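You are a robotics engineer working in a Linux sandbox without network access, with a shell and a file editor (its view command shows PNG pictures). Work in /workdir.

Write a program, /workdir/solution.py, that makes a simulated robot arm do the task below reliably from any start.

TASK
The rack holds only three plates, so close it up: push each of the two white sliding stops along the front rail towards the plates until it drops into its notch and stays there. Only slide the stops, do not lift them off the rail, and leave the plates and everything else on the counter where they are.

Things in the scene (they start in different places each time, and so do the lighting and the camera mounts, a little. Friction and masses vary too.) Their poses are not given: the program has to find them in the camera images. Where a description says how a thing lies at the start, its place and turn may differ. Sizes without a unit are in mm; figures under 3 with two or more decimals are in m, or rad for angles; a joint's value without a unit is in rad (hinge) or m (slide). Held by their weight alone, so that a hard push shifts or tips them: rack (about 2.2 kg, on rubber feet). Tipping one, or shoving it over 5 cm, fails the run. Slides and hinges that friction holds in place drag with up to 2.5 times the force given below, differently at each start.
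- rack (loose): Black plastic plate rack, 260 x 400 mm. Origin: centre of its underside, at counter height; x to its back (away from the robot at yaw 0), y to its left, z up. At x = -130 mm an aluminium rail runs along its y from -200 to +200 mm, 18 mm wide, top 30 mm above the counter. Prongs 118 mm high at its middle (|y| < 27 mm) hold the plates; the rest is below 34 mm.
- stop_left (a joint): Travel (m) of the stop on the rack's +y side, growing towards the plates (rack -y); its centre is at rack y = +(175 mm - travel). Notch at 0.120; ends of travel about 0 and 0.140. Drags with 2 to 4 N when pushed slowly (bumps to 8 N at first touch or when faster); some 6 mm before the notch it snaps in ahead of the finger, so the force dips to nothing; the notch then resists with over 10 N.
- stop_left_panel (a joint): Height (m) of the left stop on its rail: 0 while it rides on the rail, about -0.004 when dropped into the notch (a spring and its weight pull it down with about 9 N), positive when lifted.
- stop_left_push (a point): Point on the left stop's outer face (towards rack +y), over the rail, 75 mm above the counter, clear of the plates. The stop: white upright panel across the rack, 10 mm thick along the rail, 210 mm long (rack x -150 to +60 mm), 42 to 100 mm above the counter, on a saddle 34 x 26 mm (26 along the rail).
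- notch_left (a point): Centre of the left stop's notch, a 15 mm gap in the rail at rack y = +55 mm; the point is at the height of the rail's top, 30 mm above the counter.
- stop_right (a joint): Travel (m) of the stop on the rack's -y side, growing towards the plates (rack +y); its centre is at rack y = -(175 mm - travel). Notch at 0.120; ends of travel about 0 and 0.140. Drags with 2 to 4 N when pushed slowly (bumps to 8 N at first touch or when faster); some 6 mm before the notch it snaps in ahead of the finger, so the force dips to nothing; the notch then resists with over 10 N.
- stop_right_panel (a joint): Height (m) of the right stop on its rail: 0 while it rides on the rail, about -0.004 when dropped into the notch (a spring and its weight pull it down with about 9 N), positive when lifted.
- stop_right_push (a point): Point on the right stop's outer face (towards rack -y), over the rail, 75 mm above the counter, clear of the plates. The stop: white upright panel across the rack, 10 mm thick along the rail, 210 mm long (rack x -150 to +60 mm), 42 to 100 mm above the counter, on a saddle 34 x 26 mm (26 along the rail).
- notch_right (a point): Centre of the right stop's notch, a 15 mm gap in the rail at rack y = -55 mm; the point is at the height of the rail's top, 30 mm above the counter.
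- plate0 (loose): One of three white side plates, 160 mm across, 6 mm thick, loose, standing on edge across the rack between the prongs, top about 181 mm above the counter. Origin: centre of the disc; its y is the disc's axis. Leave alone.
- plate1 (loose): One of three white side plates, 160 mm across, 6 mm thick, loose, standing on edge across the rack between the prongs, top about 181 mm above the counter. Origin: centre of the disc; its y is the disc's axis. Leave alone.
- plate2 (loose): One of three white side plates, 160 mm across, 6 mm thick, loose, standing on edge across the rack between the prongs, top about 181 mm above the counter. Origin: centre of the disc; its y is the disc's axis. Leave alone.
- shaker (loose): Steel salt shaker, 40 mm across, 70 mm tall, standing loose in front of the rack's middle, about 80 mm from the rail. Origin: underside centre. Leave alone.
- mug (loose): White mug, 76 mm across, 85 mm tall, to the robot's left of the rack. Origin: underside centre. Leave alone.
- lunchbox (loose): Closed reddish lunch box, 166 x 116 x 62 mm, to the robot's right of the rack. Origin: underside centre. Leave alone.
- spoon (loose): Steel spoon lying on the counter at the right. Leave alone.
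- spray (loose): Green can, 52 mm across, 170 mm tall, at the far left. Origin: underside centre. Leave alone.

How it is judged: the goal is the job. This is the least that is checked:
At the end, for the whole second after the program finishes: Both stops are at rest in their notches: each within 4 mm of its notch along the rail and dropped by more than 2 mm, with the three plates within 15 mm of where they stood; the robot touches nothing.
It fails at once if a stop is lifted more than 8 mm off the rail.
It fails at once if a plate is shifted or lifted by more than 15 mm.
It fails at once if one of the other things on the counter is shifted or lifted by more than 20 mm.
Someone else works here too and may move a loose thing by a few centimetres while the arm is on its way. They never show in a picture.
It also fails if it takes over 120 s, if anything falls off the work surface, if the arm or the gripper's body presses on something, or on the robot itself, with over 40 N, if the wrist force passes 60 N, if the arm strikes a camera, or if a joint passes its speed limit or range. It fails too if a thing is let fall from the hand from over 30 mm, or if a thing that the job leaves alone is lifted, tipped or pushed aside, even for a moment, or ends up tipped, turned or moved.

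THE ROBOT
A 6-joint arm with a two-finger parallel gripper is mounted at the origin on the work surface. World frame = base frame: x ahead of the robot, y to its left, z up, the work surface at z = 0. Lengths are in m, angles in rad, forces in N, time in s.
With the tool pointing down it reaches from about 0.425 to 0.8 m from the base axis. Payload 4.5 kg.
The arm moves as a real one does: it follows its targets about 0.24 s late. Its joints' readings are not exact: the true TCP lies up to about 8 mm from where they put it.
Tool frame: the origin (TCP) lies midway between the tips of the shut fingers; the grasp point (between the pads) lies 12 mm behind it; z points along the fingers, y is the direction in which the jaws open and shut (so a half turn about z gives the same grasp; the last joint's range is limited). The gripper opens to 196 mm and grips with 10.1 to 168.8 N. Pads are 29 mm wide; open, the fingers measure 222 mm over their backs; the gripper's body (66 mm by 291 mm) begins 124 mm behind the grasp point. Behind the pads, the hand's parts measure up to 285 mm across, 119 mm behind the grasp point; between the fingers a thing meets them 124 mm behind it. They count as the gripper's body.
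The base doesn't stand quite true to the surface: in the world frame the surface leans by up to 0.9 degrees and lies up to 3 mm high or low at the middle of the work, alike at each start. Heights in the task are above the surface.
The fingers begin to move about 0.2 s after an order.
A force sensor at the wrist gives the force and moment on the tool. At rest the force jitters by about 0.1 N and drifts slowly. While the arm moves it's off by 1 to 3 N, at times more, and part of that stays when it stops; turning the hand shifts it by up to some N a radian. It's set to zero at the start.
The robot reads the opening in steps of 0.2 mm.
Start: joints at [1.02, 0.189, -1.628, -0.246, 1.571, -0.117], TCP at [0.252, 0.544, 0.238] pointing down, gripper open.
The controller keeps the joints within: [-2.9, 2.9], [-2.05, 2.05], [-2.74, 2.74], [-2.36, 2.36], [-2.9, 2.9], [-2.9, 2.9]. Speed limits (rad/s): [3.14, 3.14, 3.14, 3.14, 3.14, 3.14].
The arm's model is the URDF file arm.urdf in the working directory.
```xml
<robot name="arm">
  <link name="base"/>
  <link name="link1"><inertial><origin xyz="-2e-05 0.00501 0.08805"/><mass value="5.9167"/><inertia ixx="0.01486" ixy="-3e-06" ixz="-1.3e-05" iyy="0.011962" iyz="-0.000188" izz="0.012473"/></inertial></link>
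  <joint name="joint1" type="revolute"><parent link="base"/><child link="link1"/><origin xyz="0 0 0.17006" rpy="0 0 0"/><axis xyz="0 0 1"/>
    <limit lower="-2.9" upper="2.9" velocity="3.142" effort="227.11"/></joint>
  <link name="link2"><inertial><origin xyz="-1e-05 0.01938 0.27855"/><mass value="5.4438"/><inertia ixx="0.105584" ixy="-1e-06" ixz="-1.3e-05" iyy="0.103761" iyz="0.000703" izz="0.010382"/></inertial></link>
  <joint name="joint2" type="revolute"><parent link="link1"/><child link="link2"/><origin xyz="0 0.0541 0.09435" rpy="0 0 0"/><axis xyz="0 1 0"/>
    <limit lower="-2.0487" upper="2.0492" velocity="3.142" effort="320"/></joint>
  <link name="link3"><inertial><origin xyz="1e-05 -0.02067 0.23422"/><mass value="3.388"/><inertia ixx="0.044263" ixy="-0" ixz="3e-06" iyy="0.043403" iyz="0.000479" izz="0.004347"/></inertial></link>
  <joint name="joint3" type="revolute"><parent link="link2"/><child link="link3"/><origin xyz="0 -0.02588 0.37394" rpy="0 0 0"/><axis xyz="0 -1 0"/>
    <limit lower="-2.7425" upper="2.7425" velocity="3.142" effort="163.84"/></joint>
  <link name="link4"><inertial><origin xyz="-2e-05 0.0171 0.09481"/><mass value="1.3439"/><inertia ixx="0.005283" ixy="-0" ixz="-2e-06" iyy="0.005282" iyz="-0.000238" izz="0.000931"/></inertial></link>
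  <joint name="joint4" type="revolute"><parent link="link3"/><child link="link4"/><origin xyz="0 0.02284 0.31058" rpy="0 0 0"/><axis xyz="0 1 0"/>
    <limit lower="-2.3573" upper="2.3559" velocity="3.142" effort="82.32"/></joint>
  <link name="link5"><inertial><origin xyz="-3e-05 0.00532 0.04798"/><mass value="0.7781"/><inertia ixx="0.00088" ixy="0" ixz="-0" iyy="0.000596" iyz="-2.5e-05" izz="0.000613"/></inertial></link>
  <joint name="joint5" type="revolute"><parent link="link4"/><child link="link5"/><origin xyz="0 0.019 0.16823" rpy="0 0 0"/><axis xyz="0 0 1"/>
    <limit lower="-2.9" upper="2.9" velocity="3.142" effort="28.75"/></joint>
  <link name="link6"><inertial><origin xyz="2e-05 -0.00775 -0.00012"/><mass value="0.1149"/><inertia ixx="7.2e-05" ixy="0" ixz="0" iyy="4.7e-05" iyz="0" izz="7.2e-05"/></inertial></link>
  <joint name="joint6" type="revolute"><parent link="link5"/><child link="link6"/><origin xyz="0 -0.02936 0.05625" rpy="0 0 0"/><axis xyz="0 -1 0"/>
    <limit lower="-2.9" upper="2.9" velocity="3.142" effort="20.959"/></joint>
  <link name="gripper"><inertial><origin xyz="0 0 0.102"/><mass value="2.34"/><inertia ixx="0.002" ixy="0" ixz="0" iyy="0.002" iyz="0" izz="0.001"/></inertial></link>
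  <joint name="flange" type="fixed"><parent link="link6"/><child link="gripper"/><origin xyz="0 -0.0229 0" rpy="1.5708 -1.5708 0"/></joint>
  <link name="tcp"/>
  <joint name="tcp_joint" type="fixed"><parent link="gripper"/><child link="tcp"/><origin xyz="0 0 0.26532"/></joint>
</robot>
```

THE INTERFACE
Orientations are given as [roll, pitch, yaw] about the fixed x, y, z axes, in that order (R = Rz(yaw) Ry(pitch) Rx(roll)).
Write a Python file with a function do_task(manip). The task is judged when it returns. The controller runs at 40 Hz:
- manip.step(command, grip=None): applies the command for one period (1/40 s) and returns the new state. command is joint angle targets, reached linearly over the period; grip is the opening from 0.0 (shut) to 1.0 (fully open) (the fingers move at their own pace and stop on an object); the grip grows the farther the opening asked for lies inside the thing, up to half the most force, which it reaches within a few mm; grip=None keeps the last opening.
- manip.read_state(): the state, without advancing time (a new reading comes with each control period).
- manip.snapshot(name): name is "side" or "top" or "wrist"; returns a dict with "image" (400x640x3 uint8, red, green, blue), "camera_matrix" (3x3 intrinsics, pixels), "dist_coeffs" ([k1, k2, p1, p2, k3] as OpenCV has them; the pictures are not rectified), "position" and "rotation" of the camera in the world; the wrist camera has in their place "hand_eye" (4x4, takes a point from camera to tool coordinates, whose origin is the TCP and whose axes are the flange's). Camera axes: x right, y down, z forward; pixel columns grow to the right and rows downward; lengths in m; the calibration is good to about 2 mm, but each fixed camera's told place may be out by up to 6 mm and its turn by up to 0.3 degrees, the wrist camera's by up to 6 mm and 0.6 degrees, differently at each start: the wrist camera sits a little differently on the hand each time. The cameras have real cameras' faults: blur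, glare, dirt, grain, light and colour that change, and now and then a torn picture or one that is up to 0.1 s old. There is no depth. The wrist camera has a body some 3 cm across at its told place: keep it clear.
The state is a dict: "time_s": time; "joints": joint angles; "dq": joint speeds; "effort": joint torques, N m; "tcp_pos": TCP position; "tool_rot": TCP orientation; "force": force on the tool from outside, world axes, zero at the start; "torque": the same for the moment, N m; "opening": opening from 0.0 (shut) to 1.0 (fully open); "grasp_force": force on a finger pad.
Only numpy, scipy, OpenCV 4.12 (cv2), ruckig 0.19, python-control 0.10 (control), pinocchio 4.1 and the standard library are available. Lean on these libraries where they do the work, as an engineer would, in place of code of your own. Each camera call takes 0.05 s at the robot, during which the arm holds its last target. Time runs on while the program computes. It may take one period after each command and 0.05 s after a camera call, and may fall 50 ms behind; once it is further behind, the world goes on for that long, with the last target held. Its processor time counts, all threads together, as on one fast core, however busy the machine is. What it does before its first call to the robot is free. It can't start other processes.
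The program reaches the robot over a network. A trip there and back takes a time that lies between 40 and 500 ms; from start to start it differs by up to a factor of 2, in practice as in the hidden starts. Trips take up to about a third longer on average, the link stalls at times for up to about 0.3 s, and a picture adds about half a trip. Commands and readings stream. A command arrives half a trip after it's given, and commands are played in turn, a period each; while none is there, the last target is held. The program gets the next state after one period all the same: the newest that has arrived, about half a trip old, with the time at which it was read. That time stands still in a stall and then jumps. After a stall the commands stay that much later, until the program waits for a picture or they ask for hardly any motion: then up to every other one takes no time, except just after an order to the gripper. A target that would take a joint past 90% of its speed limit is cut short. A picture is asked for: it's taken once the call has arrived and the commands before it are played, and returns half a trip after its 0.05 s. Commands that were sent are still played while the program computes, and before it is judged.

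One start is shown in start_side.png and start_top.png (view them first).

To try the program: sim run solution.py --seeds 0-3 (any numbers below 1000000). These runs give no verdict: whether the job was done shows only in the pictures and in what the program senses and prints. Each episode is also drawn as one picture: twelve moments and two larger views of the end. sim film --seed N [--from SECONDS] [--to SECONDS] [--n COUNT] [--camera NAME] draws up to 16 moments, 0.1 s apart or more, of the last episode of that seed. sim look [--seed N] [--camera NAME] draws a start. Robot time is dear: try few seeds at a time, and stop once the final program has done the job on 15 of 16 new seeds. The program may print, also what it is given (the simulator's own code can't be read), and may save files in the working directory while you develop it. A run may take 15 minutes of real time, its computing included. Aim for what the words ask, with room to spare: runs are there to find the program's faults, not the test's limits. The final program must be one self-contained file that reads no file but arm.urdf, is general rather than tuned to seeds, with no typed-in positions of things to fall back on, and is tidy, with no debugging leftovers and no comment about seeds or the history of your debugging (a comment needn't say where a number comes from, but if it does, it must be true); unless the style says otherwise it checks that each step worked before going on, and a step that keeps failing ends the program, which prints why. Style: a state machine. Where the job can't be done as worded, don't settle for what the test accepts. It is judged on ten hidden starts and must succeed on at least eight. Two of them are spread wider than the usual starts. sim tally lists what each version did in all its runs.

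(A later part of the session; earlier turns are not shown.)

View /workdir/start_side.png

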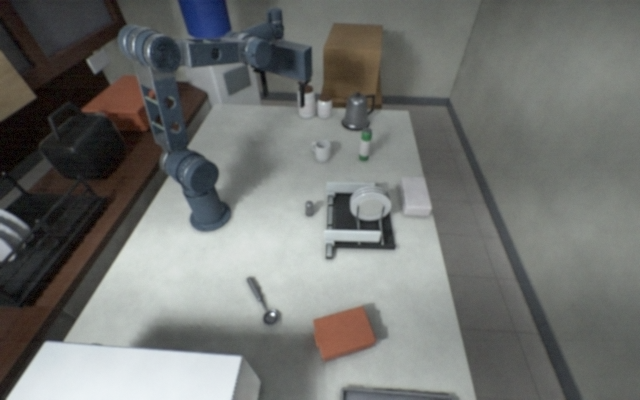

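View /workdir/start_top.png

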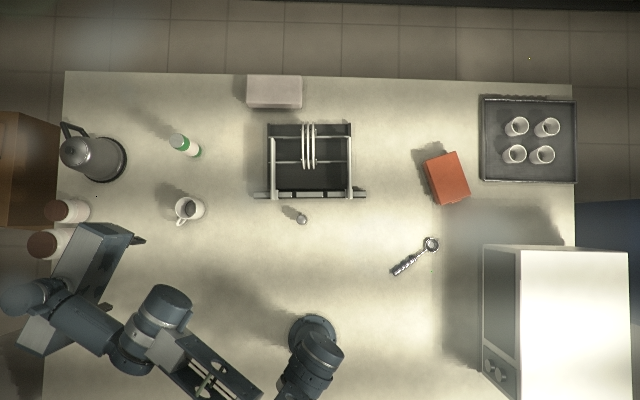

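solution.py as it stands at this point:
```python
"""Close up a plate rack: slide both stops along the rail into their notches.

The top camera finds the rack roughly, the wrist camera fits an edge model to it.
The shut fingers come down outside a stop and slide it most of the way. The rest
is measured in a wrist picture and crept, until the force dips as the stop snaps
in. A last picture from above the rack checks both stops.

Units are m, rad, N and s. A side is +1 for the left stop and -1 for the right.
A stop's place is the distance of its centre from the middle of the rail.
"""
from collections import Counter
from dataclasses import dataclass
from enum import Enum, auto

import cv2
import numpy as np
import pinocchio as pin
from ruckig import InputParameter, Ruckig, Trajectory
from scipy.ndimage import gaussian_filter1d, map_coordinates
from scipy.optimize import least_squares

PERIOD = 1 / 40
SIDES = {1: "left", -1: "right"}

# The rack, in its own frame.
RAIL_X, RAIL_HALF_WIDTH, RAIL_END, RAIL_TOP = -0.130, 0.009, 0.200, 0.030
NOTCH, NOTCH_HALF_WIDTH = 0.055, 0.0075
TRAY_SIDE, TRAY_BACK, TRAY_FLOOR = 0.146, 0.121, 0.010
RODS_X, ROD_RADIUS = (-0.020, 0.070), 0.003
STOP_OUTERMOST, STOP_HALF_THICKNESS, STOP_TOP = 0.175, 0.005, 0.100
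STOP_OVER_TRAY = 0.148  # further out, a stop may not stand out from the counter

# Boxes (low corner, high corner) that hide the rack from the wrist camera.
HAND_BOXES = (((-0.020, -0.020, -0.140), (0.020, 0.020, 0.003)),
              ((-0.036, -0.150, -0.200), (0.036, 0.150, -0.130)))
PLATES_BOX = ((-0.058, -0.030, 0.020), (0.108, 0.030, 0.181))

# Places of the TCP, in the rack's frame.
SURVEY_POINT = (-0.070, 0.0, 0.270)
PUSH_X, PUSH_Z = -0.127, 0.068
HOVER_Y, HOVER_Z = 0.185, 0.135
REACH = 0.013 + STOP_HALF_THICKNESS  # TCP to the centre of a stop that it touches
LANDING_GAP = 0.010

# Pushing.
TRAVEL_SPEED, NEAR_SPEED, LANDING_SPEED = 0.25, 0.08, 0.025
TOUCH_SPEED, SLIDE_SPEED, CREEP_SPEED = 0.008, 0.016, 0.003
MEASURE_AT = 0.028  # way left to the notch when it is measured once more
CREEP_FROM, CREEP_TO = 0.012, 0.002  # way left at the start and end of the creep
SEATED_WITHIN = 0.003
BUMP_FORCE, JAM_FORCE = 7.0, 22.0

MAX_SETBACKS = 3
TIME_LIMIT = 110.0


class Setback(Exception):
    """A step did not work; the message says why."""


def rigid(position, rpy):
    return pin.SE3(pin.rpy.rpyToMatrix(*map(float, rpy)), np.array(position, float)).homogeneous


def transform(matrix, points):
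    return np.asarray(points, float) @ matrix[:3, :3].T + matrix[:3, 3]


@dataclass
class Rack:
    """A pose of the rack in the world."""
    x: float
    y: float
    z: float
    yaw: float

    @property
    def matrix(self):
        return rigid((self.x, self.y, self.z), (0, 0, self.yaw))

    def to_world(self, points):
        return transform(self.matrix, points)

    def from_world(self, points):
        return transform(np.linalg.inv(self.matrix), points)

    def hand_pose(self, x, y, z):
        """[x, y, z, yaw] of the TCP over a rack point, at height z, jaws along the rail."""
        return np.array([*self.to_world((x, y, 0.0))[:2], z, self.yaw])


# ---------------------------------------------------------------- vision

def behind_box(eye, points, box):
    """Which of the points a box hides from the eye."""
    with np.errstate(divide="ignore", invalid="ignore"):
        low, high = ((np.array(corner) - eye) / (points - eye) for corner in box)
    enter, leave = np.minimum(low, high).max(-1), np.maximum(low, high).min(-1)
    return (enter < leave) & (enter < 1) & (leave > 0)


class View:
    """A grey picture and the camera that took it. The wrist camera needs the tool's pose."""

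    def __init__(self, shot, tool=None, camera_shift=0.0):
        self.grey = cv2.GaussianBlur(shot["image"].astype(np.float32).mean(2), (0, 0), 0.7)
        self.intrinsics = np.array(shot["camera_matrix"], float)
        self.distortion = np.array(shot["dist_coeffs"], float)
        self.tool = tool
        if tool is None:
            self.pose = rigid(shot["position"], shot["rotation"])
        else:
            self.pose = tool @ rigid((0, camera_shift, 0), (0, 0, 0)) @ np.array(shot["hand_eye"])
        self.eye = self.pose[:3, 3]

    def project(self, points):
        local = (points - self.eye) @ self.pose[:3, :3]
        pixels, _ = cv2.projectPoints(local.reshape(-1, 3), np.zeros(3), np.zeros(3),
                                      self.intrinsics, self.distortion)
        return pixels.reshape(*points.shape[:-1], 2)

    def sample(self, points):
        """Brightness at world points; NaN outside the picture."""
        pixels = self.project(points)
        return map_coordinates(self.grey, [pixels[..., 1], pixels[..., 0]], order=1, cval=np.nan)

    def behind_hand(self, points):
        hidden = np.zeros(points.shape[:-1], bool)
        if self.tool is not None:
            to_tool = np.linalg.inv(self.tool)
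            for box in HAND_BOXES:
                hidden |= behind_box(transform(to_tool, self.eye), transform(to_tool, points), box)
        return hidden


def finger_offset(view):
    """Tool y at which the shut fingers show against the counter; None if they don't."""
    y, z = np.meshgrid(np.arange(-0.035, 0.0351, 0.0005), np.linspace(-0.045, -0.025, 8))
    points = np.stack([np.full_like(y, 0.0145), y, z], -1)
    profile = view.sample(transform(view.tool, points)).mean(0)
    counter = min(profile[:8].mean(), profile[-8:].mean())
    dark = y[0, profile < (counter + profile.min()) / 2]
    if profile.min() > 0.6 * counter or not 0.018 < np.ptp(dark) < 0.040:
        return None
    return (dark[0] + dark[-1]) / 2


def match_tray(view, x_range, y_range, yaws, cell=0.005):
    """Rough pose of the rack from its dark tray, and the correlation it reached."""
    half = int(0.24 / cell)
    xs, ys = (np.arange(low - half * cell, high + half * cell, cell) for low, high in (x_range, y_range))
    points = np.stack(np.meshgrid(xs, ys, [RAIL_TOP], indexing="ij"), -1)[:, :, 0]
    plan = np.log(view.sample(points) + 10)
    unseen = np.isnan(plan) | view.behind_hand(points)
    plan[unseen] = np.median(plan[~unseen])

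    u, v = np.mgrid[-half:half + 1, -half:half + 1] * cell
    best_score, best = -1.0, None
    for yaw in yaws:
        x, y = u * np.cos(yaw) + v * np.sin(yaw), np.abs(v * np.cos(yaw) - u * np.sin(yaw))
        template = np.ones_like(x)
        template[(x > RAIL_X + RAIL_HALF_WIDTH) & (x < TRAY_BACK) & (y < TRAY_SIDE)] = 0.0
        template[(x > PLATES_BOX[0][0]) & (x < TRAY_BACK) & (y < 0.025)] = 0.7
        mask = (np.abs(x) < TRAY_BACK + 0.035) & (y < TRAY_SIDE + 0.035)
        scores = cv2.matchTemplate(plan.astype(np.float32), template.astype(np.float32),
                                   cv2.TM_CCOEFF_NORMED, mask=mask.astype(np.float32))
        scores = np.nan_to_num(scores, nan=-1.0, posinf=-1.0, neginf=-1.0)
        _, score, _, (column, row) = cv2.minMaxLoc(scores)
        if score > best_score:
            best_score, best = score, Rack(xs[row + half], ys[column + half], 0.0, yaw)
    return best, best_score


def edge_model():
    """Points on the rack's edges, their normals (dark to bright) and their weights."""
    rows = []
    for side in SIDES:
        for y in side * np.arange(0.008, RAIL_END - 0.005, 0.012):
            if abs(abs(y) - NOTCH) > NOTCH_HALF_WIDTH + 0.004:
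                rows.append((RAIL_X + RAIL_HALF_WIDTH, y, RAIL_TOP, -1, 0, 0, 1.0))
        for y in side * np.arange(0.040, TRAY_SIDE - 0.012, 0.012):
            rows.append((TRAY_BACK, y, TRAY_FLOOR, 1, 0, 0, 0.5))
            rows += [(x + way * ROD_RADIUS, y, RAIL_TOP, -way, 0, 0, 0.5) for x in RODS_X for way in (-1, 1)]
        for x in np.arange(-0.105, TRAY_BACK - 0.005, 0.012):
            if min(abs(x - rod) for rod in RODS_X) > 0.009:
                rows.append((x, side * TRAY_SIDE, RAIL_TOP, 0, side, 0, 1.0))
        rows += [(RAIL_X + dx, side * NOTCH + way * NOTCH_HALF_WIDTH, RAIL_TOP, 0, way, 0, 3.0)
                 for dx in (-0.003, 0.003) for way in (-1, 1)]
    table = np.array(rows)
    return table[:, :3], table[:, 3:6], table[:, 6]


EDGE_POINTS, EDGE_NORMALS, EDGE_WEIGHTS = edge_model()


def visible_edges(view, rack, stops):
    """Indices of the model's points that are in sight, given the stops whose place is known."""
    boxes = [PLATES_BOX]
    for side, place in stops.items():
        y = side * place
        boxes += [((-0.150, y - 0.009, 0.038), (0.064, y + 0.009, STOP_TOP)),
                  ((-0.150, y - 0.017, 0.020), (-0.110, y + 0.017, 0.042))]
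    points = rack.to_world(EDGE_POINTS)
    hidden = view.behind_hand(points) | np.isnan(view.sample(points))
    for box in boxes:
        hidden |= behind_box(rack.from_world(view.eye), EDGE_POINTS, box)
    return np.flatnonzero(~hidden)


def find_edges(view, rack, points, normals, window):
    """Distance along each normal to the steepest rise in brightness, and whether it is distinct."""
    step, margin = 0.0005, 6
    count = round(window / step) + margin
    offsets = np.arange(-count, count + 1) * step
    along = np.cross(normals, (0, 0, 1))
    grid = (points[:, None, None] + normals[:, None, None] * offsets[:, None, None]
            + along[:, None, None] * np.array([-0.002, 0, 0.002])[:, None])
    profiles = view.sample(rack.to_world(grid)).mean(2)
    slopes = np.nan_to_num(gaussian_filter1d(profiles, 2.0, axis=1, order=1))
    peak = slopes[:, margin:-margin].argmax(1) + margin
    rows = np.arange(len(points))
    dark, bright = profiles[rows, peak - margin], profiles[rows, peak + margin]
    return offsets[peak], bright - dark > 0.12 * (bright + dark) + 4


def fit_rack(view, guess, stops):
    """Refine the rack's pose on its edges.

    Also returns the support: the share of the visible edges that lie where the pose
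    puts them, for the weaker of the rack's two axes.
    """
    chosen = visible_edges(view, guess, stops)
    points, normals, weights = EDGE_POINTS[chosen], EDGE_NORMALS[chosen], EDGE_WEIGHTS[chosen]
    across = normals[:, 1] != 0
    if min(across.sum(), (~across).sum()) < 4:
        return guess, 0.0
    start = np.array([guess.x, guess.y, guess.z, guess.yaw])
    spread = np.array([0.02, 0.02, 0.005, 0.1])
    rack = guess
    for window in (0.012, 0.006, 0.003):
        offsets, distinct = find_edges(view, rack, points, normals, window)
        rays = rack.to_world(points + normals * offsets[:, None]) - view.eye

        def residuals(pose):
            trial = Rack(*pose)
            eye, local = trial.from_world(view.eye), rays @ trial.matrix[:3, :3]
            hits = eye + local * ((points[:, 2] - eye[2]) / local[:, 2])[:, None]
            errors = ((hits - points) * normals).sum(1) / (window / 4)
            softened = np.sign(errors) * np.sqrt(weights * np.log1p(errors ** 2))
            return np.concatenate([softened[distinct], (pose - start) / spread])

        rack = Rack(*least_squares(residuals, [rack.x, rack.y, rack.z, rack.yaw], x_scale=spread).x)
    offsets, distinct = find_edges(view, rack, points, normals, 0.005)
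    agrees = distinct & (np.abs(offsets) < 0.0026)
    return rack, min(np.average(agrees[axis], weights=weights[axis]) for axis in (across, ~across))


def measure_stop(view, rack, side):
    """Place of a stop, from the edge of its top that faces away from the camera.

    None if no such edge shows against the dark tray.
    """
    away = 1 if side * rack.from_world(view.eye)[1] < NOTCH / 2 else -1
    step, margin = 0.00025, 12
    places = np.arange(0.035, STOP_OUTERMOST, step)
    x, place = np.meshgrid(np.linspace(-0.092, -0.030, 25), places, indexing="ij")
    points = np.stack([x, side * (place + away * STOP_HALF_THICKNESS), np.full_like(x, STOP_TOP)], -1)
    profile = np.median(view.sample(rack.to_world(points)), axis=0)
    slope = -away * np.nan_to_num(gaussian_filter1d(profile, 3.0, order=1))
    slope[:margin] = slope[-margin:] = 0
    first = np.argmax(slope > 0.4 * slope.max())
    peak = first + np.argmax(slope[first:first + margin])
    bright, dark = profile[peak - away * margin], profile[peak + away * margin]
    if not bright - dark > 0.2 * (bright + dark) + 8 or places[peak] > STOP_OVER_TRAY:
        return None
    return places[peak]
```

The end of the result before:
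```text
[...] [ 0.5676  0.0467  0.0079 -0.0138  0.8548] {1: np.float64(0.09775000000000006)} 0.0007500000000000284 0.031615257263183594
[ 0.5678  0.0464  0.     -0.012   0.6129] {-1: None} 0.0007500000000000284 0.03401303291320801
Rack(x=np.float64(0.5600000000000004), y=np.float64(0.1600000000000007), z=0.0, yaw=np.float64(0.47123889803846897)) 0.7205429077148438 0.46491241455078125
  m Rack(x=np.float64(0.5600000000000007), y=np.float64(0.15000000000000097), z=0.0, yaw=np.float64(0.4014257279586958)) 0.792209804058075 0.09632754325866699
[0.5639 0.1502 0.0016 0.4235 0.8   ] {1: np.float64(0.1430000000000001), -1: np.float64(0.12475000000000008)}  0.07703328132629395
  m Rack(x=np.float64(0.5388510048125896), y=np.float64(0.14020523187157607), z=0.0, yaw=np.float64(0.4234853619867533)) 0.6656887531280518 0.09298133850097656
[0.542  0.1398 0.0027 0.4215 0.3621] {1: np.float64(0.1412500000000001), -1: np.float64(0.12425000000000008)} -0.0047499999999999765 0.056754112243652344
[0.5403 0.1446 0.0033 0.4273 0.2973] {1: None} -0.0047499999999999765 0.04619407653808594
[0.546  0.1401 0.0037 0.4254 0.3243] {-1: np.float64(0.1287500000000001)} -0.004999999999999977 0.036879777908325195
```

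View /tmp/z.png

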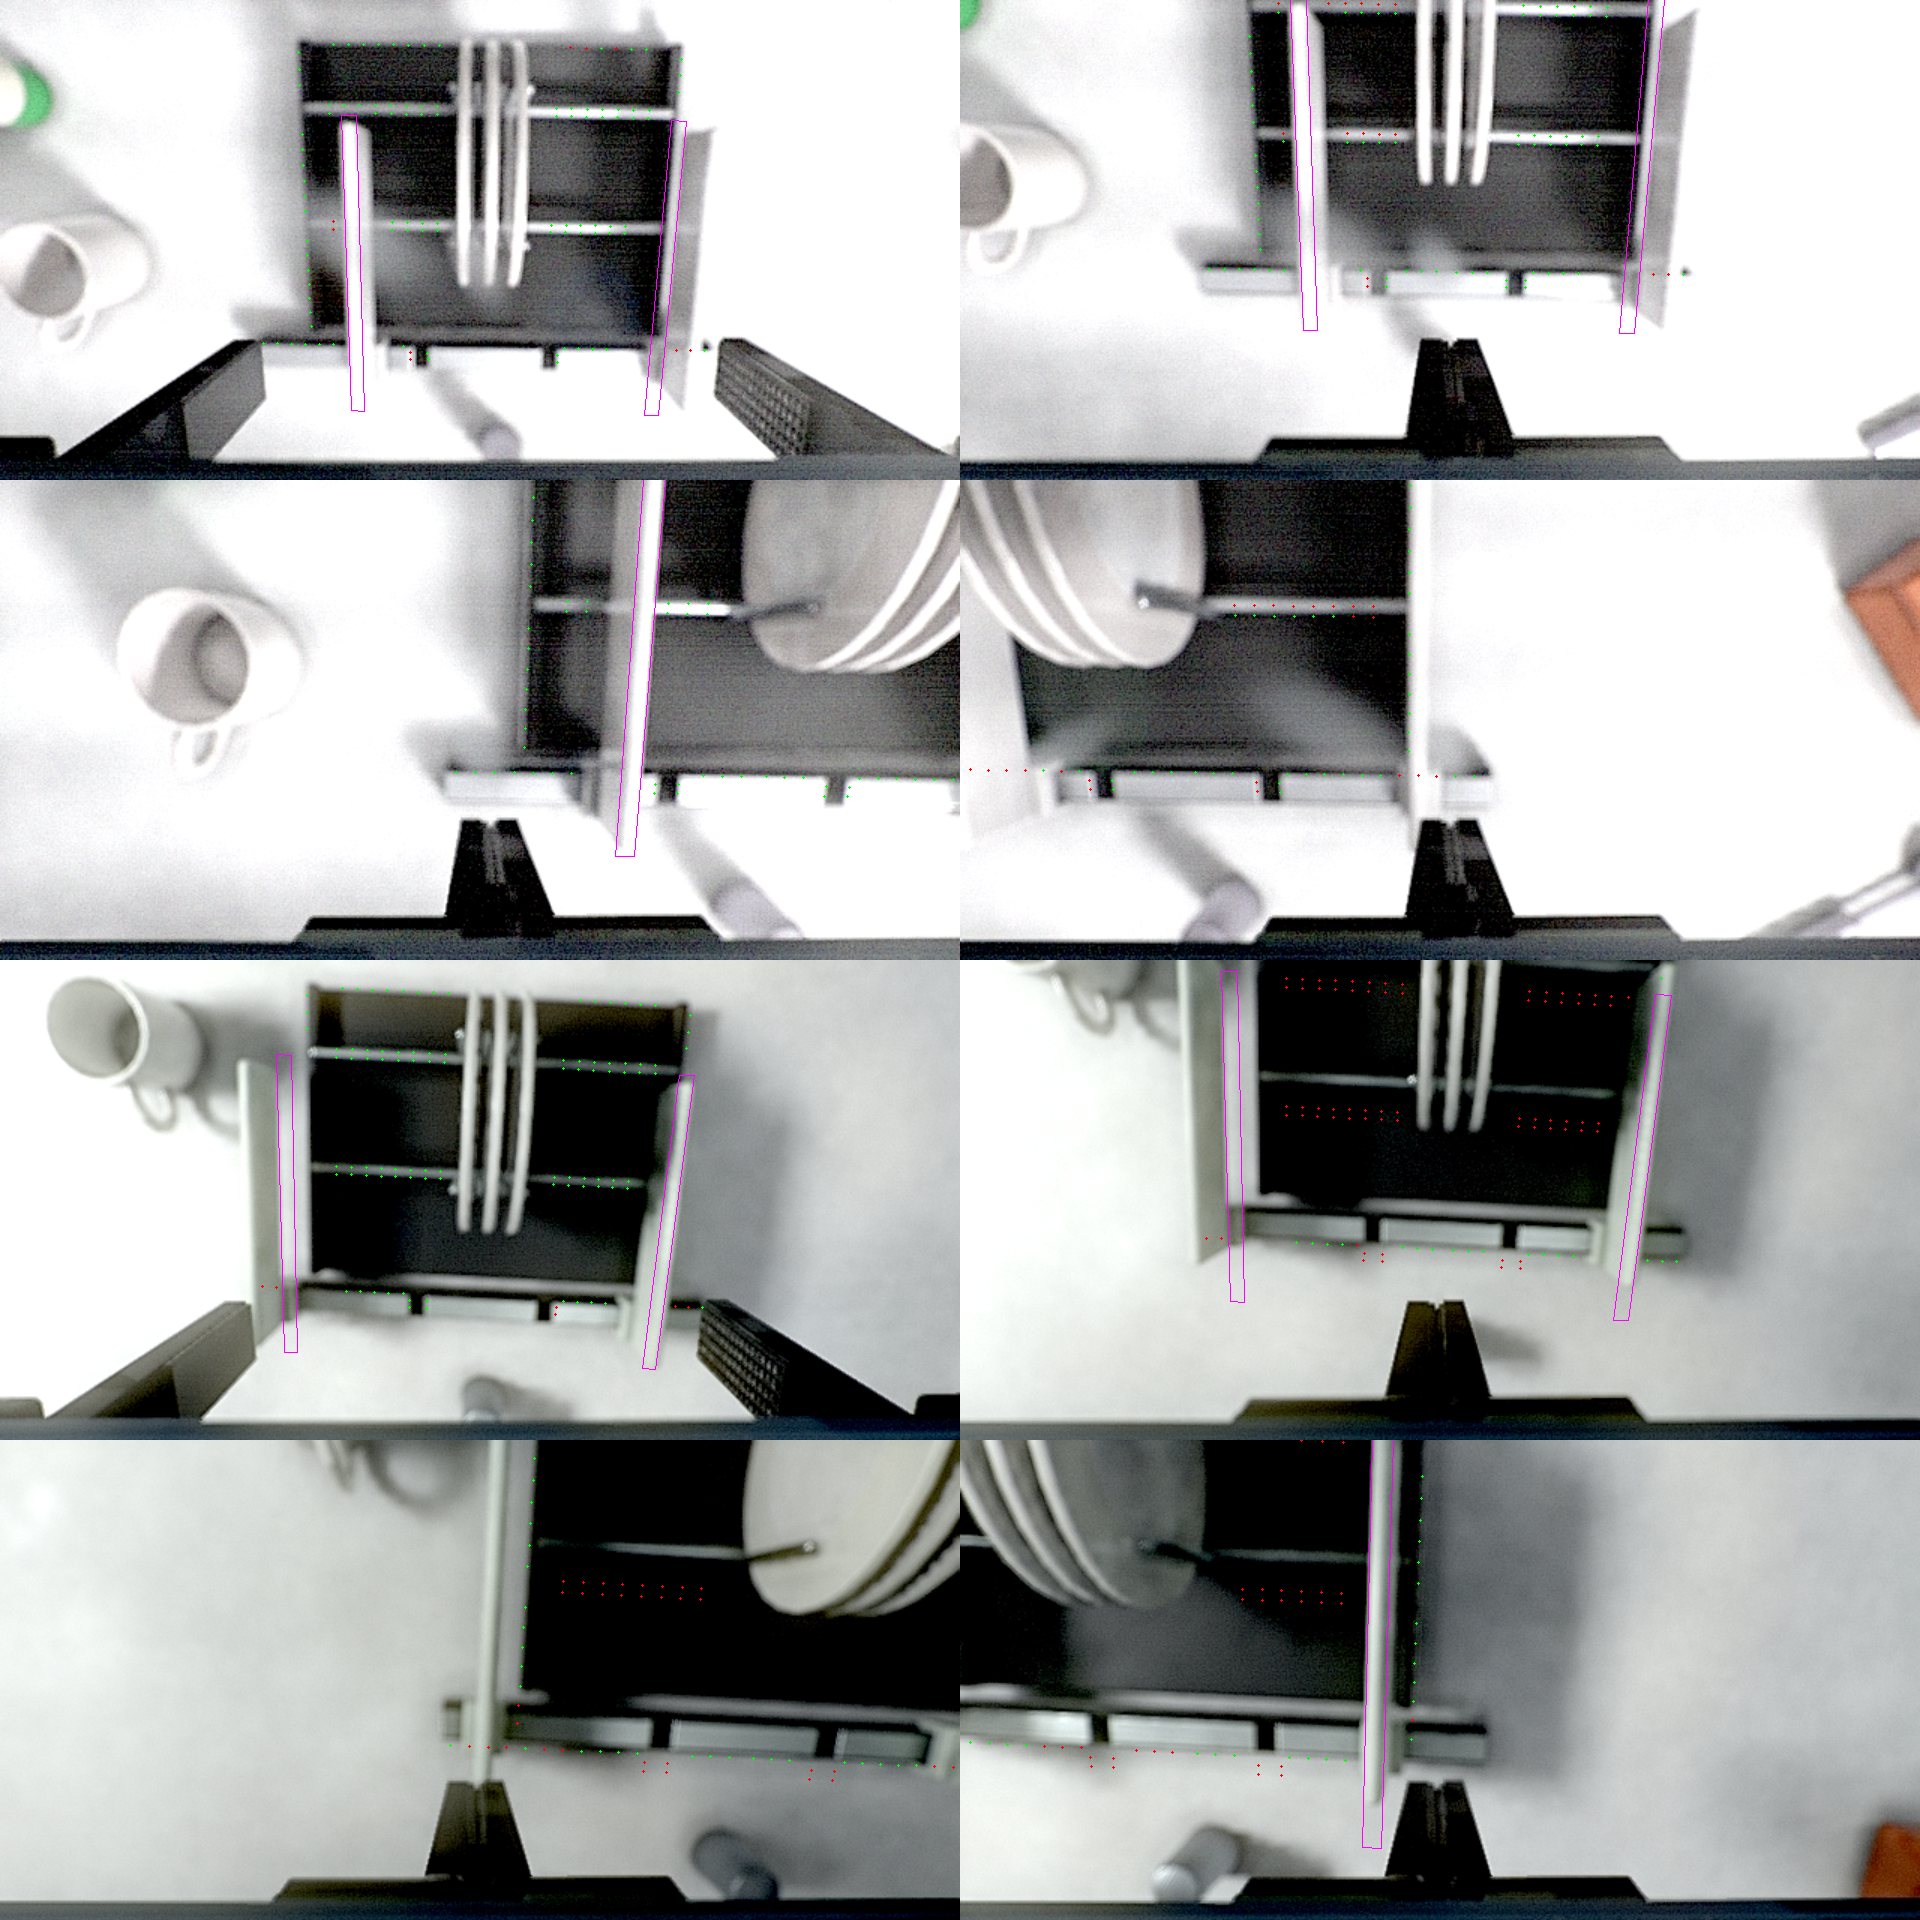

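```bash
cd /workdir; python3 - <<'E'
s=open('solution.py').read()
a=s.index('def match_tray'); 
s=s[:a]+'''def match_tray(view):
    """Rough pose of the rack from its dark tray, and the correlation it reached."""
    cell, half = 0.005, 48
    xs, ys = (np.arange(low - half * cell, high + half * cell, cell) for low, high in WORKSPACE)
    plan = np.log(view.sample(np.stack(np.meshgrid(xs, ys, [RAIL_TOP], indexing="ij"), -1)[:, :, 0]) + 10)
    plan = np.nan_to_num(plan, nan=np.nanmedian(plan)).astype(np.float32)

    u, v = np.mgrid[-half:half + 1, -half:half + 1] * cell
    best, best_score = None, -1.0
    for yaw in np.radians(np.arange(-75, 76, 3)):
        x, y = u * np.cos(yaw) + v * np.sin(yaw), np.abs(v * np.cos(yaw) - u * np.sin(yaw))
        template = np.ones(x.shape, np.float32)
        template[(x > RAIL_X + RAIL_HALF_WIDTH) & (x < TRAY_BACK) & (y < TRAY_SIDE)] = 0.0
        template[(x > PLATES_BOX[0][0]) & (x < TRAY_BACK) & (y < 0.025)] = 0.7
        mask = (np.abs(x) < TRAY_BACK + 0.035) & (y < TRAY_SIDE + 0.035)
        scores = cv2.matchTemplate(plan, template, cv2.TM_CCOEFF_NORMED, mask=mask.astype(np.float32))
        _, score, _, (column, row) = cv2.minMaxLoc(np.where(np.isfinite(scores), scores, -1))
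        if score > best_score:
            best, best_score = Rack(xs[row + half], ys[column + half], 0.0, yaw), score
    return best, best_score


def edge_model():
    """Points on the rack's edges, their normals (dark to bright) and their weights."""
    rows = []
    for side in SIDES:
        for y in side * np.arange(0.008, RAIL_END - 0.005, 0.012):
            if abs(abs(y) - NOTCH) > NOTCH_HALF_WIDTH + 0.004:
                rows.append((RAIL_X + RAIL_HALF_WIDTH, y, RAIL_TOP, -1, 0, 0, 1.0))
        for y in side * np.arange(0.040, TRAY_SIDE - 0.012, 0.012):
            rows.append((TRAY_BACK, y, TRAY_FLOOR, 1, 0, 0, 0.5))
            rows += [(x + way * ROD_RADIUS, y, RAIL_TOP, -way, 0, 0, 0.5) for x in RODS_X for way in (-1, 1)]
        for x in np.arange(-0.105, TRAY_BACK - 0.005, 0.012):
            if min(abs(x - rod) for rod in RODS_X) > 0.009:
                rows.append((x, side * TRAY_SIDE, RAIL_TOP, 0, side, 0, 0.6))
        rows += [(RAIL_X + dx, side * NOTCH + way * NOTCH_HALF_WIDTH, RAIL_TOP, 0, way, 0, 3.0)
                 for dx in (-0.003, 0.003) for way in (-1, 1)]
    table = np.array(rows)
    return table[:, :3], table[:, 3:6], table[:, 6]


EDGE_POINTS, EDGE_NORMALS, EDGE_WEIGHTS = edge_model()


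def visible_edges(view, rack, stops):
    """The part of the edge model that is in sight, given the stops whose place is known."""
    boxes = [PLATES_BOX]
    for side, place in stops.items():
        y = side * place
        boxes += [((-0.150, y - 0.008, 0.038), (0.064, y + 0.008, STOP_TOP)),
                  ((-0.150, y - 0.016, 0.020), (-0.110, y + 0.016, 0.042))]
    points = rack.to_world(EDGE_POINTS)
    hidden = view.behind_hand(points) | np.isnan(view.sample(points))
    for box in boxes:
        hidden |= behind_box(rack.from_world(view.eye), EDGE_POINTS, box)
    return EDGE_POINTS[~hidden], EDGE_NORMALS[~hidden], EDGE_WEIGHTS[~hidden]


def edge_profiles(view, rack, points, normals, window, step):
    """Offsets along the normals, and at each the rise in brightness and its contrast."""
    span = round(0.003 / step)
    count = round(window / step) + span
    offsets = np.arange(-count, count + 1) * step
    along = np.cross(normals, (0, 0, 1))
    grid = (points[:, None, None] + normals[:, None, None] * offsets[:, None, None]
            + along[:, None, None] * np.array([-0.001, 0.001])[:, None])
    profiles = view.sample(rack.to_world(grid)).mean(2)
    rise = gaussian_filter1d(profiles, 0.001 / step, axis=1, order=1)[:, span:-span]
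    dark, bright = profiles[:, :-2 * span], profiles[:, 2 * span:]
    return offsets[span:-span], np.nan_to_num(rise), np.nan_to_num((bright - dark) / (bright + dark + 30))


def find_edges(view, rack, points, normals, window):
    """Offset along each normal to the steepest rise in brightness, and whether it is distinct."""
    offsets, rise, contrast = edge_profiles(view, rack, points, normals, window, 0.0005)
    peak = rise.argmax(1)
    return offsets[peak], contrast[np.arange(len(points)), peak] > 0.1


def vote_along(view, rack, stops, axis, reach, turn):
    """The rack shifted along one of its axes, and turned, to where most edges agree."""
    points, normals, weights = visible_edges(view, rack, stops)
    chosen = normals[:, axis] != 0
    points, normals, weights = points[chosen], normals[chosen], weights[chosen]
    if not len(points):
        return rack
    step = 0.0015
    offsets, _, contrast = edge_profiles(view, rack, points, normals, reach + turn * RAIL_END + step, step)
    shifts, turns = np.meshgrid(np.arange(-reach, reach, step), np.arange(-turn, turn + 0.005, 0.01))
    moved = shifts[..., None] * normals[:, axis] + turns[..., None] * np.cross(points, normals)[:, 2]
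    columns = np.clip(np.rint((moved - offsets[0]) / step).astype(int), 0, len(offsets) - 1)
    votes = np.tanh(np.maximum(contrast, 0) / 0.3)[np.arange(len(points)), columns] @ weights
    best = np.unravel_index(votes.argmax(), votes.shape)
    return Rack(*rack.to_world(np.eye(3)[axis] * shifts[best]), rack.yaw + turns[best])


def fit_rack(view, guess, stops, reach, turn):
    """The rack's pose within reach and turn of a guess, from its edges.

    Also returns the support: the share of the visible edges that lie where the pose
    puts them, for the weaker of the rack's two axes.
    """
    rack = vote_along(view, guess, stops, 0, reach, turn)
    rack = vote_along(view, rack, stops, 1, reach, 0.0)
    points, normals, weights = visible_edges(view, rack, stops)
    across = normals[:, 1] != 0
    if min(across.sum(), (~across).sum()) < 4:
        return guess, 0.0
    start = np.array(astuple(rack))
    spread = np.array([0.02, 0.02, 0.004, 0.1])
    for window in (0.007, 0.004):
        offsets, distinct = find_edges(view, rack, points, normals, window)
        rays = rack.to_world(points + normals * offsets[:, None]) - view.eye

        def residuals(pose):
            trial = Rack(*pose)
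            eye, local = trial.from_world(view.eye), rays @ trial.matrix[:3, :3]
            hits = eye + local * ((points[:, 2] - eye[2]) / local[:, 2])[:, None]
            errors = ((hits - points) * normals).sum(1) / (window / 2)
            softened = np.sign(errors) * np.sqrt(weights * np.log1p(errors ** 2))
            return np.concatenate([softened[distinct], (pose - start) / spread])

        rack = Rack(*least_squares(residuals, astuple(rack), x_scale=spread).x)
    offsets, distinct = find_edges(view, rack, points, normals, 0.005)
    agrees = distinct & (np.abs(offsets) < 0.0031)
    return rack, min(np.average(agrees[axis], weights=weights[axis]) for axis in (across, ~across))


def measure_stop(view, rack, side):
    """Place of a stop, from the edge of its top that faces away from the camera.

    None if no such edge shows against the dark tray.
    """
    outer = side * rack.from_world(view.eye)[1] < NOTCH / 2
    away, limit = (1, STOP_SEEN_FROM_INSIDE) if outer else (-1, STOP_SEEN_FROM_OUTSIDE)
    step, span = 0.00025, 12
    places = np.arange(0.032, STOP_OUTERMOST, step)
    x, place = np.meshgrid(np.linspace(-0.092, -0.030, 25), places, indexing="ij")
    points = np.stack([x, side * (place + away * STOP_HALF_THICKNESS), np.full_like(x, STOP_TOP)], -1)
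    profile = np.median(view.sample(rack.to_world(points)), axis=0)
    slope = -away * np.nan_to_num(gaussian_filter1d(profile, 3.0, order=1))
    slope[:span] = slope[-span:] = 0
    first = np.argmax(slope > 0.4 * slope.max())
    peak = first + np.argmax(slope[first:first + span])
    if not places[span] <= places[peak] < limit:
        return None
    bright, dark = profile[peak - away * span], profile[peak + away * span]
    return places[peak] if bright - dark > 0.2 * (bright + dark) + 8 else None


# ---------------------------------------------------------------- motion

class Arm:
    """Straight moves of the downward hand, fingers shut. A pose is [x, y, z, yaw]."""

    def __init__(self, manip):
        self.manip = manip
        self.model = pin.buildModelFromUrdf("arm.urdf")
        self.data = self.model.createData()
        self.frame = self.model.getFrameId("tcp")
        self.state = manip.read_state()
        self.joints = np.array(self.state["joints"], float)
        self.target = np.array([*self.state["tcp_pos"], self.state["tool_rot"][2]])

    @property
    def time(self):
        return self.state["time_s"]

    @property
    def position(self):
        return np.array(self.state["tcp_pos"])

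    @property
    def force(self):
        return np.array(self.state["force"])

    def solve(self, pose):
        """Joint angles for a pose, next to the present ones."""
        goal = pin.SE3(rigid(pose[:3], (np.pi, 0, pose[3])))
        joints = self.joints
        for _ in range(30):
            pin.framesForwardKinematics(self.model, self.data, joints)
            error = pin.log6(self.data.oMf[self.frame].actInv(goal)).vector
            if np.abs(error).max() < 1e-6:
                if np.all(np.abs(joints) < self.model.upperPositionLimit - 0.03):
                    return joints
                break
            jacobian = pin.computeFrameJacobian(self.model, self.data, joints, self.frame)
            joints = joints + np.linalg.lstsq(jacobian, error, rcond=1e-4)[0]
        raise Setback(f"the arm cannot reach {np.round(pose, 3)}")

    def step(self, pose):
        self.joints, self.target = self.solve(pose), pose
        self.state = self.manip.step(self.joints, 0.0)

    def move(self, goal, speed, halt=None):
        """Move to the goal; False if halt() cut the move short."""
        start = self.target
        length = max(np.linalg.norm((goal - start) * (1, 1, 1, 0.3)), 1e-6)
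        request, path = InputParameter(1), Trajectory(1)
        request.current_position, request.target_position = [0.0], [length]
        request.max_velocity, request.max_acceleration, request.max_jerk = [speed], [0.5], [3.0]
        Ruckig(1).calculate(request, path)
        for t in np.arange(PERIOD, path.duration + PERIOD, PERIOD):
            self.step(start + (goal - start) * path.at_time(min(t, path.duration))[0][0] / length)
            if halt is not None and halt():
                return False
        return True

    def settle(self, halt=None):
        """Hold the target until the arm is there; False if halt() came first."""
        for _ in range(round(2.0 / PERIOD)):
            self.step(self.target)
            if halt is not None and halt():
                return False
            if np.linalg.norm(self.position - self.target[:3]) < 0.0003:
                break
        return True

    def guarded_move(self, goal, speed, halt):
        """Move and settle. If halt() fires, go back to where the arm then was and return False."""
        if self.move(goal, speed, halt) and self.settle(halt):
            return True
        self.move(np.array([*self.position, self.target[3]]), NEAR_SPEED)
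        self.settle()
        return False

    def rest_force(self):
        readings = []
        for _ in range(8):
            self.step(self.target)
            readings.append(self.force)
        return np.median(readings, axis=0)

    def wrist_view(self, camera_shift):
        shot = self.manip.snapshot("wrist")
        self.step(self.target)
        return View(shot, rigid(self.position, self.state["tool_rot"]), camera_shift)


class PushWatch:
    """Watches the force against a push, for a jam and for the dip when the stop snaps in."""

    def __init__(self, arm, direction, zero):
        self.arm, self.direction, self.zero = arm, direction, zero
        self.loads = {}

    def load(self):
        return -(self.arm.force - self.zero) @ self.direction

    def touched(self):
        return self.load() > TOUCH_FORCE

    def jammed(self):
        return np.linalg.norm(self.arm.force - self.zero) > JAM_FORCE

    def dipped(self):
        self.loads[self.arm.time] = self.load()
        loads = list(self.loads.values())
        if len(loads) < 10:
            return False
        drag, now = np.median(loads[:-3]), max(loads[-3:])
        return drag - now > max(1.2, 0.5 * drag)


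# ---------------------------------------------------------------- the job

class State(Enum):
    FIND_RACK = auto()
    SURVEY = auto()
    HOVER = auto()
    LAND = auto()
    SLIDE = auto()
    SEAT = auto()
    WITHDRAW = auto()
    DONE = auto()
    FAILED = auto()


class Job:
    """The state machine. Each handler does one step, checks it and returns the next state."""

    def __init__(self, manip):
        self.manip = manip
        self.arm = Arm(manip)
        self.rack = None
        self.camera_shift = None
        self.stops = {}  # side: place, as last seen
        self.to_do = []  # sides whose stop is still to be pushed, the present one first
        self.force_zero = np.zeros(3)
        self.setbacks = Counter()

    def run(self):
        handlers = {State.FIND_RACK: self.find_rack, State.SURVEY: self.survey, State.HOVER: self.hover,
                    State.LAND: self.land, State.SLIDE: self.slide, State.SEAT: self.seat,
                    State.WITHDRAW: self.withdraw}
        state = State.FIND_RACK
        while state in handlers:
            try:
                state = handlers[state]()
            except Setback as setback:
                state = self.recover(state, setback)
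            if state in handlers and self.arm.time > TIME_LIMIT:
                self.clear_rail()
                self.say(f"giving up before {state.name}: out of time")
                state = State.FAILED

    def recover(self, state, setback):
        self.say(f"{state.name} failed: {setback}")
        self.setbacks[state] += 1
        self.clear_rail()
        if self.setbacks[state] >= MAX_SETBACKS:
            self.say(f"giving up: {state.name} failed {MAX_SETBACKS} times")
            return State.FAILED
        return State.FIND_RACK if self.rack is None else State.SURVEY

    # States

    def find_rack(self):
        rack, score = match_tray(View(self.manip.snapshot("top")))
        if score < 0.5:
            raise Setback(f"no rack in the top picture (correlation {score:.2f})")
        self.rack = rack
        return State.SURVEY

    def survey(self):
        """From above the middle of the rack, fit its pose and see which stops are seated."""
        for _ in range(3):
            self.arm.move(self.rack.hand_pose(*SURVEY_POINT), TRAVEL_SPEED)
            self.arm.settle()
            if self.camera_shift is None:
                self.calibrate_camera()
            view = self.look({}, reach=0.075, turn=0.3)
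            if np.linalg.norm(self.rack.hand_pose(*SURVEY_POINT) - self.arm.target) > 0.1 or \\
                    abs(self.rack.from_world(self.arm.position)[1]) > 0.018:
                continue
            places = {side: measure_stop(view, self.rack, side) for side in SIDES}
            self.stops = {side: place for side, place in places.items() if place is not None}
            self.to_do = [side for side in SIDES if not self.is_seated(side)]
            if self.to_do:
                return State.HOVER
            self.say("done: " + ", ".join(self.describe(side) for side in SIDES))
            return State.DONE
        raise Setback("the rack is somewhere else at each look")

    def hover(self):
        """From above the rail's end, find the stop."""
        self.arm.move(self.hand_pose(HOVER_Y, HOVER_Z), TRAVEL_SPEED)
        self.arm.settle()
        self.look_at_stop()
        return State.LAND

    def land(self):
        """Lower the fingers outside the stop, or outside its whole travel if it did not show."""
        y = self.stops.get(self.side, STOP_OUTERMOST) + REACH + LANDING_GAP
        self.arm.move(self.hand_pose(y, HOVER_Z - 0.012), NEAR_SPEED)
        self.arm.settle()
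        zero = self.arm.force
        if not self.arm.guarded_move(self.hand_pose(y, PUSH_Z), LANDING_SPEED,
                                     lambda: np.linalg.norm(self.arm.force - zero) > BUMP_FORCE):
            raise Setback("the fingers met something on the way down")
        self.look_at_stop()
        x, finger_y, _ = self.rack.from_world(self.arm.position)
        if abs(x - PUSH_X) > 0.010 or self.side * finger_y < self.stops.get(self.side, 0.0) + REACH - 0.005:
            raise Setback("the fingers are not behind the stop")
        self.force_zero = self.arm.rest_force()
        return State.SLIDE

    def slide(self):
        """Touch the stop gently and slide it until it is close to the notch."""
        watch = self.push_watch()
        end = NOTCH + MEASURE_AT + REACH
        if self.finger_place() > end:
            self.arm.move(self.hand_pose(end, PUSH_Z), TOUCH_SPEED, watch.touched)
            if not self.arm.guarded_move(self.hand_pose(end, PUSH_Z), SLIDE_SPEED, watch.jammed):
                raise Setback(f"the {SIDES[self.side]} stop jams")
            self.look_at_stop()
        if abs(self.stops.get(self.side, np.inf) + REACH - self.finger_place()) > LANDING_GAP + 0.005:
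            raise Setback(f"the {SIDES[self.side]} stop is not in front of the fingers")
        return State.SEAT

    def seat(self):
        """Creep on until the stop snaps into its notch, and see that it is there."""
        for _ in range(3):
            watch = self.push_watch()
            way_left = self.stops[self.side] - NOTCH
            at_notch = self.finger_place() - way_left
            if way_left > CREEP_FROM:
                if not self.arm.move(self.hand_pose(at_notch + CREEP_FROM, PUSH_Z), TOUCH_SPEED, watch.jammed):
                    break
            self.arm.guarded_move(self.hand_pose(at_notch + CREEP_TO, PUSH_Z), CREEP_SPEED,
                                  lambda: watch.dipped() or watch.jammed())
            self.look_at_stop()
            if self.is_seated(self.side):
                self.say(self.describe(self.side))
                return State.WITHDRAW
            if self.stops.get(self.side, 0.0) < NOTCH:
                break
        raise Setback(f"the stop did not seat: {self.describe(self.side)}")

    def withdraw(self):
        self.clear_rail()
        self.to_do.pop(0)
        return State.HOVER if self.to_do else State.SURVEY

    # Helpers

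    @property
    def side(self):
        return self.to_do[0]

    def hand_pose(self, place, z):
        return self.rack.hand_pose(PUSH_X, self.side * place, z)

    def finger_place(self):
        return self.side * self.rack.from_world(self.arm.target[:3])[1]

    def push_watch(self):
        return PushWatch(self.arm, -self.side * self.rack.matrix[:3, 1], self.force_zero)

    def is_seated(self, side):
        return abs(self.stops.get(side, np.inf) - NOTCH) < SEATED_WITHIN

    def describe(self, side):
        if side not in self.stops:
            return f"{SIDES[side]} stop not seen"
        return f"{SIDES[side]} stop {1000 * (self.stops[side] - NOTCH):+.1f} mm from its notch"

    def say(self, text):
        print(f"[{self.arm.time:5.1f} s] {text}")

    def calibrate_camera(self):
        """Correct the wrist camera's place along the jaws by where it sees the fingers."""
        for _ in range(3):
            offset = finger_offset(self.arm.wrist_view(0.0))
            if offset is not None:
                self.camera_shift = -offset
                return
        raise Setback("the shut fingers do not show in the wrist picture")

    def look(self, stops, reach, turn):
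        """Refit the rack's pose in a new wrist picture, which is returned."""
        for _ in range(3):
            view = self.arm.wrist_view(self.camera_shift)
            rack, support = fit_rack(view, self.rack, stops, reach, turn)
            if support >= MIN_SUPPORT:
                self.rack = rack
                return view
        raise Setback(f"the rack is not where it was expected (support {support:.2f})")

    def look_at_stop(self):
        """Refit the rack and measure the present stop."""
        hiding = dict(self.stops)
        if self.arm.target[2] < STOP_TOP:
            hiding[self.side] = min(self.finger_place() - REACH, hiding.get(self.side, np.inf))
        view = self.look(hiding, reach=0.010, turn=0.04)
        self.stops.pop(self.side, None)
        place = measure_stop(view, self.rack, self.side)
        if place is not None:
            self.stops[self.side] = place

    def clear_rail(self):
        """If the fingers are down, take them off the stop and then lift them."""
        if self.arm.target[2] < PUSH_Z + 0.001:
            place = min(self.finger_place() + 0.008, STOP_OUTERMOST + REACH + LANDING_GAP)
            self.arm.move(self.hand_pose(place, PUSH_Z), NEAR_SPEED)
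        if self.arm.target[2] < HOVER_Z:
            self.arm.move(np.array([*self.arm.target[:2], HOVER_Z, self.arm.target[3]]), TRAVEL_SPEED)


def do_task(manip):
    Job(manip).run()
'''
s=s.replace('import dataclass','import astuple, dataclass')
s=s.replace('STOP_OVER_TRAY = 0.148  # further out, a stop may not stand out from the counter','''# Beyond these places a stop's edge may be mistaken for the tray's.
STOP_SEEN_FROM_INSIDE, STOP_SEEN_FROM_OUTSIDE = 0.105, 0.142''')
s=s.replace('NOTCH, NOTCH_HALF_WIDTH = 0.055, 0.0075','NOTCH, NOTCH_HALF_WIDTH = 0.055, 0.006  # the gap looks narrower than it is')
s=s.replace('BUMP_FORCE, JAM_FORCE = 7.0, 22.0','TOUCH_FORCE, BUMP_FORCE, JAM_FORCE = 2.0, 7.0, 22.0')
s=s.replace('MAX_SETBACKS = 3','MIN_SUPPORT = 0.45\nMAX_SETBACKS = 3')
s=s.replace('SIDES = {1: "left", -1: "right"}\n','SIDES = {1: "left", -1: "right"}\nWORKSPACE = ((0.35, 0.95), (-0.45, 0.45))  # world x and y in which the rack is sought\n')
open('solution.py','w').write(s)
E
cat > dev/t3.py <<'E'
import sys;sys.path.insert(0,'.')
from solution import *
import pickle,glob,time
def draw(v,img,r,stops):
    im=cv2.resize((255*(img[:320,:,::-1]/255)**.6).astype('u1'),None,fx=1.5,fy=1.5)
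    P,N,W=visible_edges(v,r,stops);o,d=find_edges(v,r,P,N,.005)
    for p,ok in zip(v.project(r.to_world(P)),d&(abs(o)<.0031)):
        cv2.circle(im,tuple(((p+.5)*1.5-.5).round().astype(int).tolist()),1,(0,255,0) if ok else (0,0,255),-1)
    for s,pl in stops.items():
        P=v.project(r.to_world([[-.15,s*pl-.005,.1],[.06,s*pl-.005,.1],[.06,s*pl+.005,.1],[-.15,s*pl+.005,.1]]))
        cv2.polylines(im,[((P+.5)*1.5-.5).round().astype('i4')],True,(255,0,255),1)
    return im
if __name__=='__main__':
  rng=np.random.default_rng(0)
  for f in sorted(glob.glob('dev/p1_*')):
    D=pickle.load(open(f,'rb'));t=time.time();g,sc=match_tray(View(D['top']));print(g,sc,time.time()-t)
    for i,s in enumerate(D['w']):
        v=View(s,s['T']);t=time.time();a=(.075,.3) if i<2 else (.01,.04)
        g,sup=fit_rack(v,g,{},*a);st={k:measure_stop(v,g,k) for k in ([1,-1],[1,-1],[1],[-1])[i]}
        print(np.round([g.x,g.y,g.z,g.yaw,sup],4),st,finger_offset(v) if i else '',time.time()-t)
        res=[]
        for k in range(25):
            p=np.array(astuple(g))+rng.uniform(-1,1,4)*[.05,.05,.005,.2]
            r,su=fit_rack(v,Rack(*p),{},*a);res.append((np.hypot(r.x-g.x,r.y-g.y),su))
        res=np.array(res);bad=res[:,0]>.004;print('    bad',bad.sum(),np.sort(res[bad,1])[::-1][:6].round(2))
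E
OMP_NUM_THREADS=1 python3 dev/t3.py
```

```text
Rack(x=np.float64(0.5700000000000004), y=np.float64(0.05000000000000071), z=0.0, yaw=np.float64(0.0)) 0.7785600423812866 0.4561331272125244
[ 0.5681  0.0444  0.0043 -0.0121  0.9   ] {1: np.float64(0.09500000000000006), -1: None}  0.06620407104492188
    bad 0 []
[ 0.5665  0.044   0.0035 -0.0099  0.8   ] {1: np.float64(0.09425000000000006), -1: None} 0.0007500000000000284 0.048561811447143555
    bad 0 []
[ 0.5674  0.0461  0.0061 -0.0128  0.9091] {1: np.float64(0.09800000000000006)} 0.0007500000000000284 0.017193317413330078
    bad 23 [0.52 0.42 0.28 0.24 0.22 0.22]
[5.681e-01 4.580e-02 1.100e-03 4.000e-04 7.206e-01] {-1: None} 0.0007500000000000284 0.02182745933532715
    bad 25 [0.38 0.35 0.29 0.25 0.23 0.21]
Rack(x=np.float64(0.5600000000000004), y=np.float64(0.1600000000000008), z=0.0, yaw=np.float64(0.47123889803846897)) 0.7205429077148438 0.4109325408935547
[0.5636 0.1507 0.0022 0.4197 0.9   ] {1: None, -1: None}  0.04975461959838867
    bad 0 []
[0.5624 0.1497 0.004  0.4157 0.81  ] {1: None, -1: None} -0.0047499999999999765 0.03652763366699219
    bad 0 []
[0.5598 0.153  0.0034 0.4183 0.8333] {1: None} -0.0047499999999999765 0.01668238639831543
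    bad 25 [0.55 0.52 0.21 0.21 0.21 0.21]
[0.5659 0.1495 0.0029 0.4192 0.8971] {-1: np.float64(0.1295000000000001)} -0.004999999999999977 0.016350269317626953
    bad 22 [0.42 0.31 0.28 0.26 0.25 0.25]
```

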